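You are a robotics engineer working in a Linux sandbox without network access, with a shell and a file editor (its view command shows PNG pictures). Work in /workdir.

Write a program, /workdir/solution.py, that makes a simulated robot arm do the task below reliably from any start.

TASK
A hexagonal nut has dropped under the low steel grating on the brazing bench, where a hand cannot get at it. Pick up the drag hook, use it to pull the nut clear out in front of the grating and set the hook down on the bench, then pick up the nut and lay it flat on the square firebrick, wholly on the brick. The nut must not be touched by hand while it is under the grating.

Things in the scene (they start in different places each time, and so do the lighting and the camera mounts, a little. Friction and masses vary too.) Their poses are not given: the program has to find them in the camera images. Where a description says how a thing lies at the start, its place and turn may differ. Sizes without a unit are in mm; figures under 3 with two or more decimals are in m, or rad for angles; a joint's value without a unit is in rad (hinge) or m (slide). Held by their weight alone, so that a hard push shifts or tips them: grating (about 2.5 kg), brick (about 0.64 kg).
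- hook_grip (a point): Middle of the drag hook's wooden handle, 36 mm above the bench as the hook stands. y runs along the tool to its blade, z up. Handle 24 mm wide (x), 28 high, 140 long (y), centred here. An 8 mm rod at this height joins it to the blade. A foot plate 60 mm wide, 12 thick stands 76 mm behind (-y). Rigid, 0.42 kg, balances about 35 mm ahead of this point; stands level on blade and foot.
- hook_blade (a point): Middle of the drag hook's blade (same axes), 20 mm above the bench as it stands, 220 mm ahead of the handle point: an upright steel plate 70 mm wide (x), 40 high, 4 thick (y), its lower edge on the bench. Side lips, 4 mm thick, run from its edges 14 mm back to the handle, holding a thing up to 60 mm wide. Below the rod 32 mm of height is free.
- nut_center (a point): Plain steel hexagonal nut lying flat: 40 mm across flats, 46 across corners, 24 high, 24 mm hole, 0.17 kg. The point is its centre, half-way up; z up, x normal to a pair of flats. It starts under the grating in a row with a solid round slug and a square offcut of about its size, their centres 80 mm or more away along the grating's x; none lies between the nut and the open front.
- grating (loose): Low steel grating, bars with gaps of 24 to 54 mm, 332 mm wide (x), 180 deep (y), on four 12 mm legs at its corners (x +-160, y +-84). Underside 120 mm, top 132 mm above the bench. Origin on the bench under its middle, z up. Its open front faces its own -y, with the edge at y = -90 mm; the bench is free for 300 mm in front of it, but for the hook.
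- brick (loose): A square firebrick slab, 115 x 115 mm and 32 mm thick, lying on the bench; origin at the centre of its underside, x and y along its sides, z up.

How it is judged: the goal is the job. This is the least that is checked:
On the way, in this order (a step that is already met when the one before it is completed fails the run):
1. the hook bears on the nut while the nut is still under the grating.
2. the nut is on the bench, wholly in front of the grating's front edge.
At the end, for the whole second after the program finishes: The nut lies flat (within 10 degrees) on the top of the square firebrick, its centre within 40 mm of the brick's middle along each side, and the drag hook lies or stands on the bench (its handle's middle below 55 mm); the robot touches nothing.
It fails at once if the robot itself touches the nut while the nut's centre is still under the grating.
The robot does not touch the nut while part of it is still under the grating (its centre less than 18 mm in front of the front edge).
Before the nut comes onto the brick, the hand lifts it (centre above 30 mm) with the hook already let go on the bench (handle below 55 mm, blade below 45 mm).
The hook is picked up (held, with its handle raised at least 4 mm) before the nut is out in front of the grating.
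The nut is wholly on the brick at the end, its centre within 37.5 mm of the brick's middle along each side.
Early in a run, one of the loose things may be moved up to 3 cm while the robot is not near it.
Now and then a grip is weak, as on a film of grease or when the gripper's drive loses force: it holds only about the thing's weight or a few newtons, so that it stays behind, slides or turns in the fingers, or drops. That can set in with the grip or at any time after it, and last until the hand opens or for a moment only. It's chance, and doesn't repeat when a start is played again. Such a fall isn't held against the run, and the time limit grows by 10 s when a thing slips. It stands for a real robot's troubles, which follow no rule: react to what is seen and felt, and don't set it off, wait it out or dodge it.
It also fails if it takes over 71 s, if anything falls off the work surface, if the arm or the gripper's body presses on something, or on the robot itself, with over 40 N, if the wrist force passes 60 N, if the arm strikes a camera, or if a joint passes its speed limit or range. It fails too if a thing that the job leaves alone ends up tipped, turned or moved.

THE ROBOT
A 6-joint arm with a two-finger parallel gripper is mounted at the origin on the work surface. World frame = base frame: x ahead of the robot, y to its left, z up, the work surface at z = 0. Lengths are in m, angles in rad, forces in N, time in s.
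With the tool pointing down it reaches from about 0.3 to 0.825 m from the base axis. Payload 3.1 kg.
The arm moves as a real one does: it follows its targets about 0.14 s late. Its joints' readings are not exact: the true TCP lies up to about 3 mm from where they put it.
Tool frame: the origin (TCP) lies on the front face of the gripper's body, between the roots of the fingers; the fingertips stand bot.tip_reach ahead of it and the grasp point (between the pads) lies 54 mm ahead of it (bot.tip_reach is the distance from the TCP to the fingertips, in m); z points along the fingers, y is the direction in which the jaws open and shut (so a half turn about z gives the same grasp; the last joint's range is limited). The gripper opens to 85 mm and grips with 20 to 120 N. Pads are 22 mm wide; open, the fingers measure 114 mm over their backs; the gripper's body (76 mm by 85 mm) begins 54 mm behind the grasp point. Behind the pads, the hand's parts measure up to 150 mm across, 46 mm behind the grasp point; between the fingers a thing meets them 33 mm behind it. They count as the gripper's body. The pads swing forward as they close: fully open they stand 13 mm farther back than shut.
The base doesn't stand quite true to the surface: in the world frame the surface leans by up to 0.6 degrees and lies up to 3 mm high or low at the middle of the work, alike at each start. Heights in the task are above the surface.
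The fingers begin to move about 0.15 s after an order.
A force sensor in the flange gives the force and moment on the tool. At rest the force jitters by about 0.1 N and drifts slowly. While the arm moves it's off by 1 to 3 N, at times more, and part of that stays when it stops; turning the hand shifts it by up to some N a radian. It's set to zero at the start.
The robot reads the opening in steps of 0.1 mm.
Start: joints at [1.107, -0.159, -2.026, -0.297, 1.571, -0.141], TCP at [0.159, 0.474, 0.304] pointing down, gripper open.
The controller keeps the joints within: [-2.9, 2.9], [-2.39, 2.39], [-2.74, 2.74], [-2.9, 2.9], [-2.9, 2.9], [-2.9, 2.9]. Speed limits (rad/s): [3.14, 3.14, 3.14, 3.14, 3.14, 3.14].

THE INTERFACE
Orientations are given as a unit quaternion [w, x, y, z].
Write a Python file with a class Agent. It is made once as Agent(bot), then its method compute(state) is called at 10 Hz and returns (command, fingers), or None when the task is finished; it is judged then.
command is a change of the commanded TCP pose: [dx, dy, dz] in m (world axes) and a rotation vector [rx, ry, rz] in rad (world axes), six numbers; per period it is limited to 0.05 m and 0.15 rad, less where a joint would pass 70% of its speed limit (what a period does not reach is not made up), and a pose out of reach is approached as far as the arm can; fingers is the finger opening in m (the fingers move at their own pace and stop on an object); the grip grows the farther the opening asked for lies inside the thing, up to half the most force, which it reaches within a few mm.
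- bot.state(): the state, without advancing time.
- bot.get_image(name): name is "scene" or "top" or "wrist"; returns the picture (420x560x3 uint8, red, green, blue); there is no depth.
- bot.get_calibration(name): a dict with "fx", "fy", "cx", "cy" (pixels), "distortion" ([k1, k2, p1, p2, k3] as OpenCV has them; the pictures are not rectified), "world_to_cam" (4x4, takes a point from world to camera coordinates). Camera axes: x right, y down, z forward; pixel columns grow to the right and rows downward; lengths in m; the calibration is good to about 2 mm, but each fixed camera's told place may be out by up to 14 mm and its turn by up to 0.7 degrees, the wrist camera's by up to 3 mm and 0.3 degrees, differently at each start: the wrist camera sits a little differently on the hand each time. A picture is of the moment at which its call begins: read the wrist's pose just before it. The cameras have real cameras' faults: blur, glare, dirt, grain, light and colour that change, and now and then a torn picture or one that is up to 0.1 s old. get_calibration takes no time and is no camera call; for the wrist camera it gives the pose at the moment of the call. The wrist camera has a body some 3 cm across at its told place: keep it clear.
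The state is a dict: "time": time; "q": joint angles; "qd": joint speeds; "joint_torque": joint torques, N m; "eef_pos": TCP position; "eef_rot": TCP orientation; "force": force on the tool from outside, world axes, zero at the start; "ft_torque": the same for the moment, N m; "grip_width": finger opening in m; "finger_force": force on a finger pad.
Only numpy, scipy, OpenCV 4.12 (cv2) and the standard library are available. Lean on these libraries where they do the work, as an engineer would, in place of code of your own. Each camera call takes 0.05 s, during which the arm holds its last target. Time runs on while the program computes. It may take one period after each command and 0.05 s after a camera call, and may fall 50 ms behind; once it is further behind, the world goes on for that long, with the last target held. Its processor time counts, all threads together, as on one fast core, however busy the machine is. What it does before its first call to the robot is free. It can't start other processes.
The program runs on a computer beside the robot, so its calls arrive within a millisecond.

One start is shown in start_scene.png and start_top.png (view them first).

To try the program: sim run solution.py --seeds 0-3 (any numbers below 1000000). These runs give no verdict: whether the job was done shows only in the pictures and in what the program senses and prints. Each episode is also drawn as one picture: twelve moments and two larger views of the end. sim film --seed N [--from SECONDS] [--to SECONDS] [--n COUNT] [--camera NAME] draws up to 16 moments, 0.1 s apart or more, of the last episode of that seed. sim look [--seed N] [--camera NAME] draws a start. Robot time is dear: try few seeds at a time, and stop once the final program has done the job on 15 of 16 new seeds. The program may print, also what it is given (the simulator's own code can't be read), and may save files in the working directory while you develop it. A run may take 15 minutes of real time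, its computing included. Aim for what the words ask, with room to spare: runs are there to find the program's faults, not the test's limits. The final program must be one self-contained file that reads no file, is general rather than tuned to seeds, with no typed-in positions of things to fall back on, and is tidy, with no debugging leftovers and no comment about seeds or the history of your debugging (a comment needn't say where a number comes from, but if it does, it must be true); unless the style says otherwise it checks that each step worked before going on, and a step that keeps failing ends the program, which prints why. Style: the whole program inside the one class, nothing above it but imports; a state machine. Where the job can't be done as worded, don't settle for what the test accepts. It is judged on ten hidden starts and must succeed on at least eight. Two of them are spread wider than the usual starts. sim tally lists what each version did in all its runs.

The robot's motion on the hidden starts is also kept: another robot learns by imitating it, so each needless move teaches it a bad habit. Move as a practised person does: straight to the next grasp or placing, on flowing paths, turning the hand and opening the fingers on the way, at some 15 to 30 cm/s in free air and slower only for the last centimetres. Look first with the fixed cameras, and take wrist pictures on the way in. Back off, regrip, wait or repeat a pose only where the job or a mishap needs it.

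View /workdir/start_scene.png

View /workdir/start_top.png

```bash
cd /workdir; ls -la; sim --help; sim run --help; sim look --help; sim film --help; nproc; python3 -c "import cv2,scipy,numpy;print(cv2.__version__,scipy.__version__,numpy.__version__)"
```

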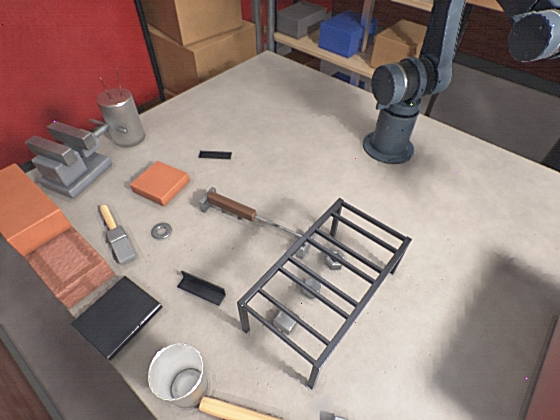

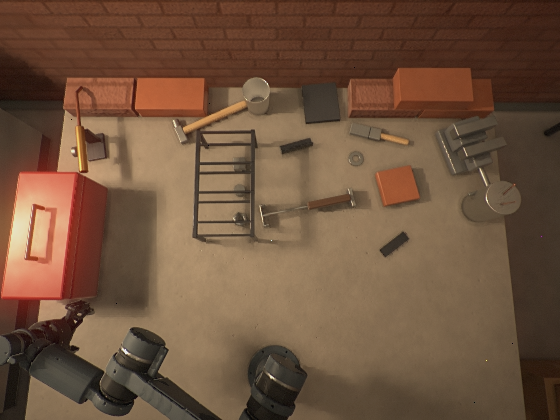

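```text
total 660
drwxr-xr-x  3 agent agent   4096 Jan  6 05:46 .
drwxr-xr-x 23 root  root    4096 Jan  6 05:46 ..
drwxr-xr-x  2 agent agent   4096 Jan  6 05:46 pics
-rw-r--r--  1 agent agent 358640 Jan  1  1970 start_scene.png
-rw-r--r--  1 agent agent 300439 Jan  1  1970 start_top.png
usage: sim [-h] {run,look,film,tally} ...

positional arguments:
  {run,look,film,tally}

options:
  -h, --help            show this help message and exit
usage: sim run [-h] [--seeds SEEDS] [--film] program

positional arguments:
  program

options:
  -h, --help     show this help message and exit
  --seeds SEEDS
  --film
usage: sim look [-h] [--seed SEED] [--camera CAMERA]

options:
  -h, --help       show this help message and exit
  --seed SEED
  --camera CAMERA
usage: sim film [-h] [--seed SEED] [--from START] [--to STOP] [--n N]
                [--camera CAMERA]

options:
  -h, --help       show this help message and exit
  --seed SEED
  --from START
  --to STOP
  --n N
  --camera CAMERA
4
4.12.0 1.16.1 2.3.5
```

```bash
cd /workdir; ls pics; for s in 0 1; do sim look --seed $s; done; sim look --seed 0 --camera wrist; ls pics; sim tally
```

```text
picture: /workdir/pics/look_1.png
picture: /workdir/pics/look_2.png
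picture: /workdir/pics/look_3.png
look_1.png
look_2.png
look_3.png
no runs yet
```

View /workdir/pics/look_1.png

View /workdir/pics/look_3.png

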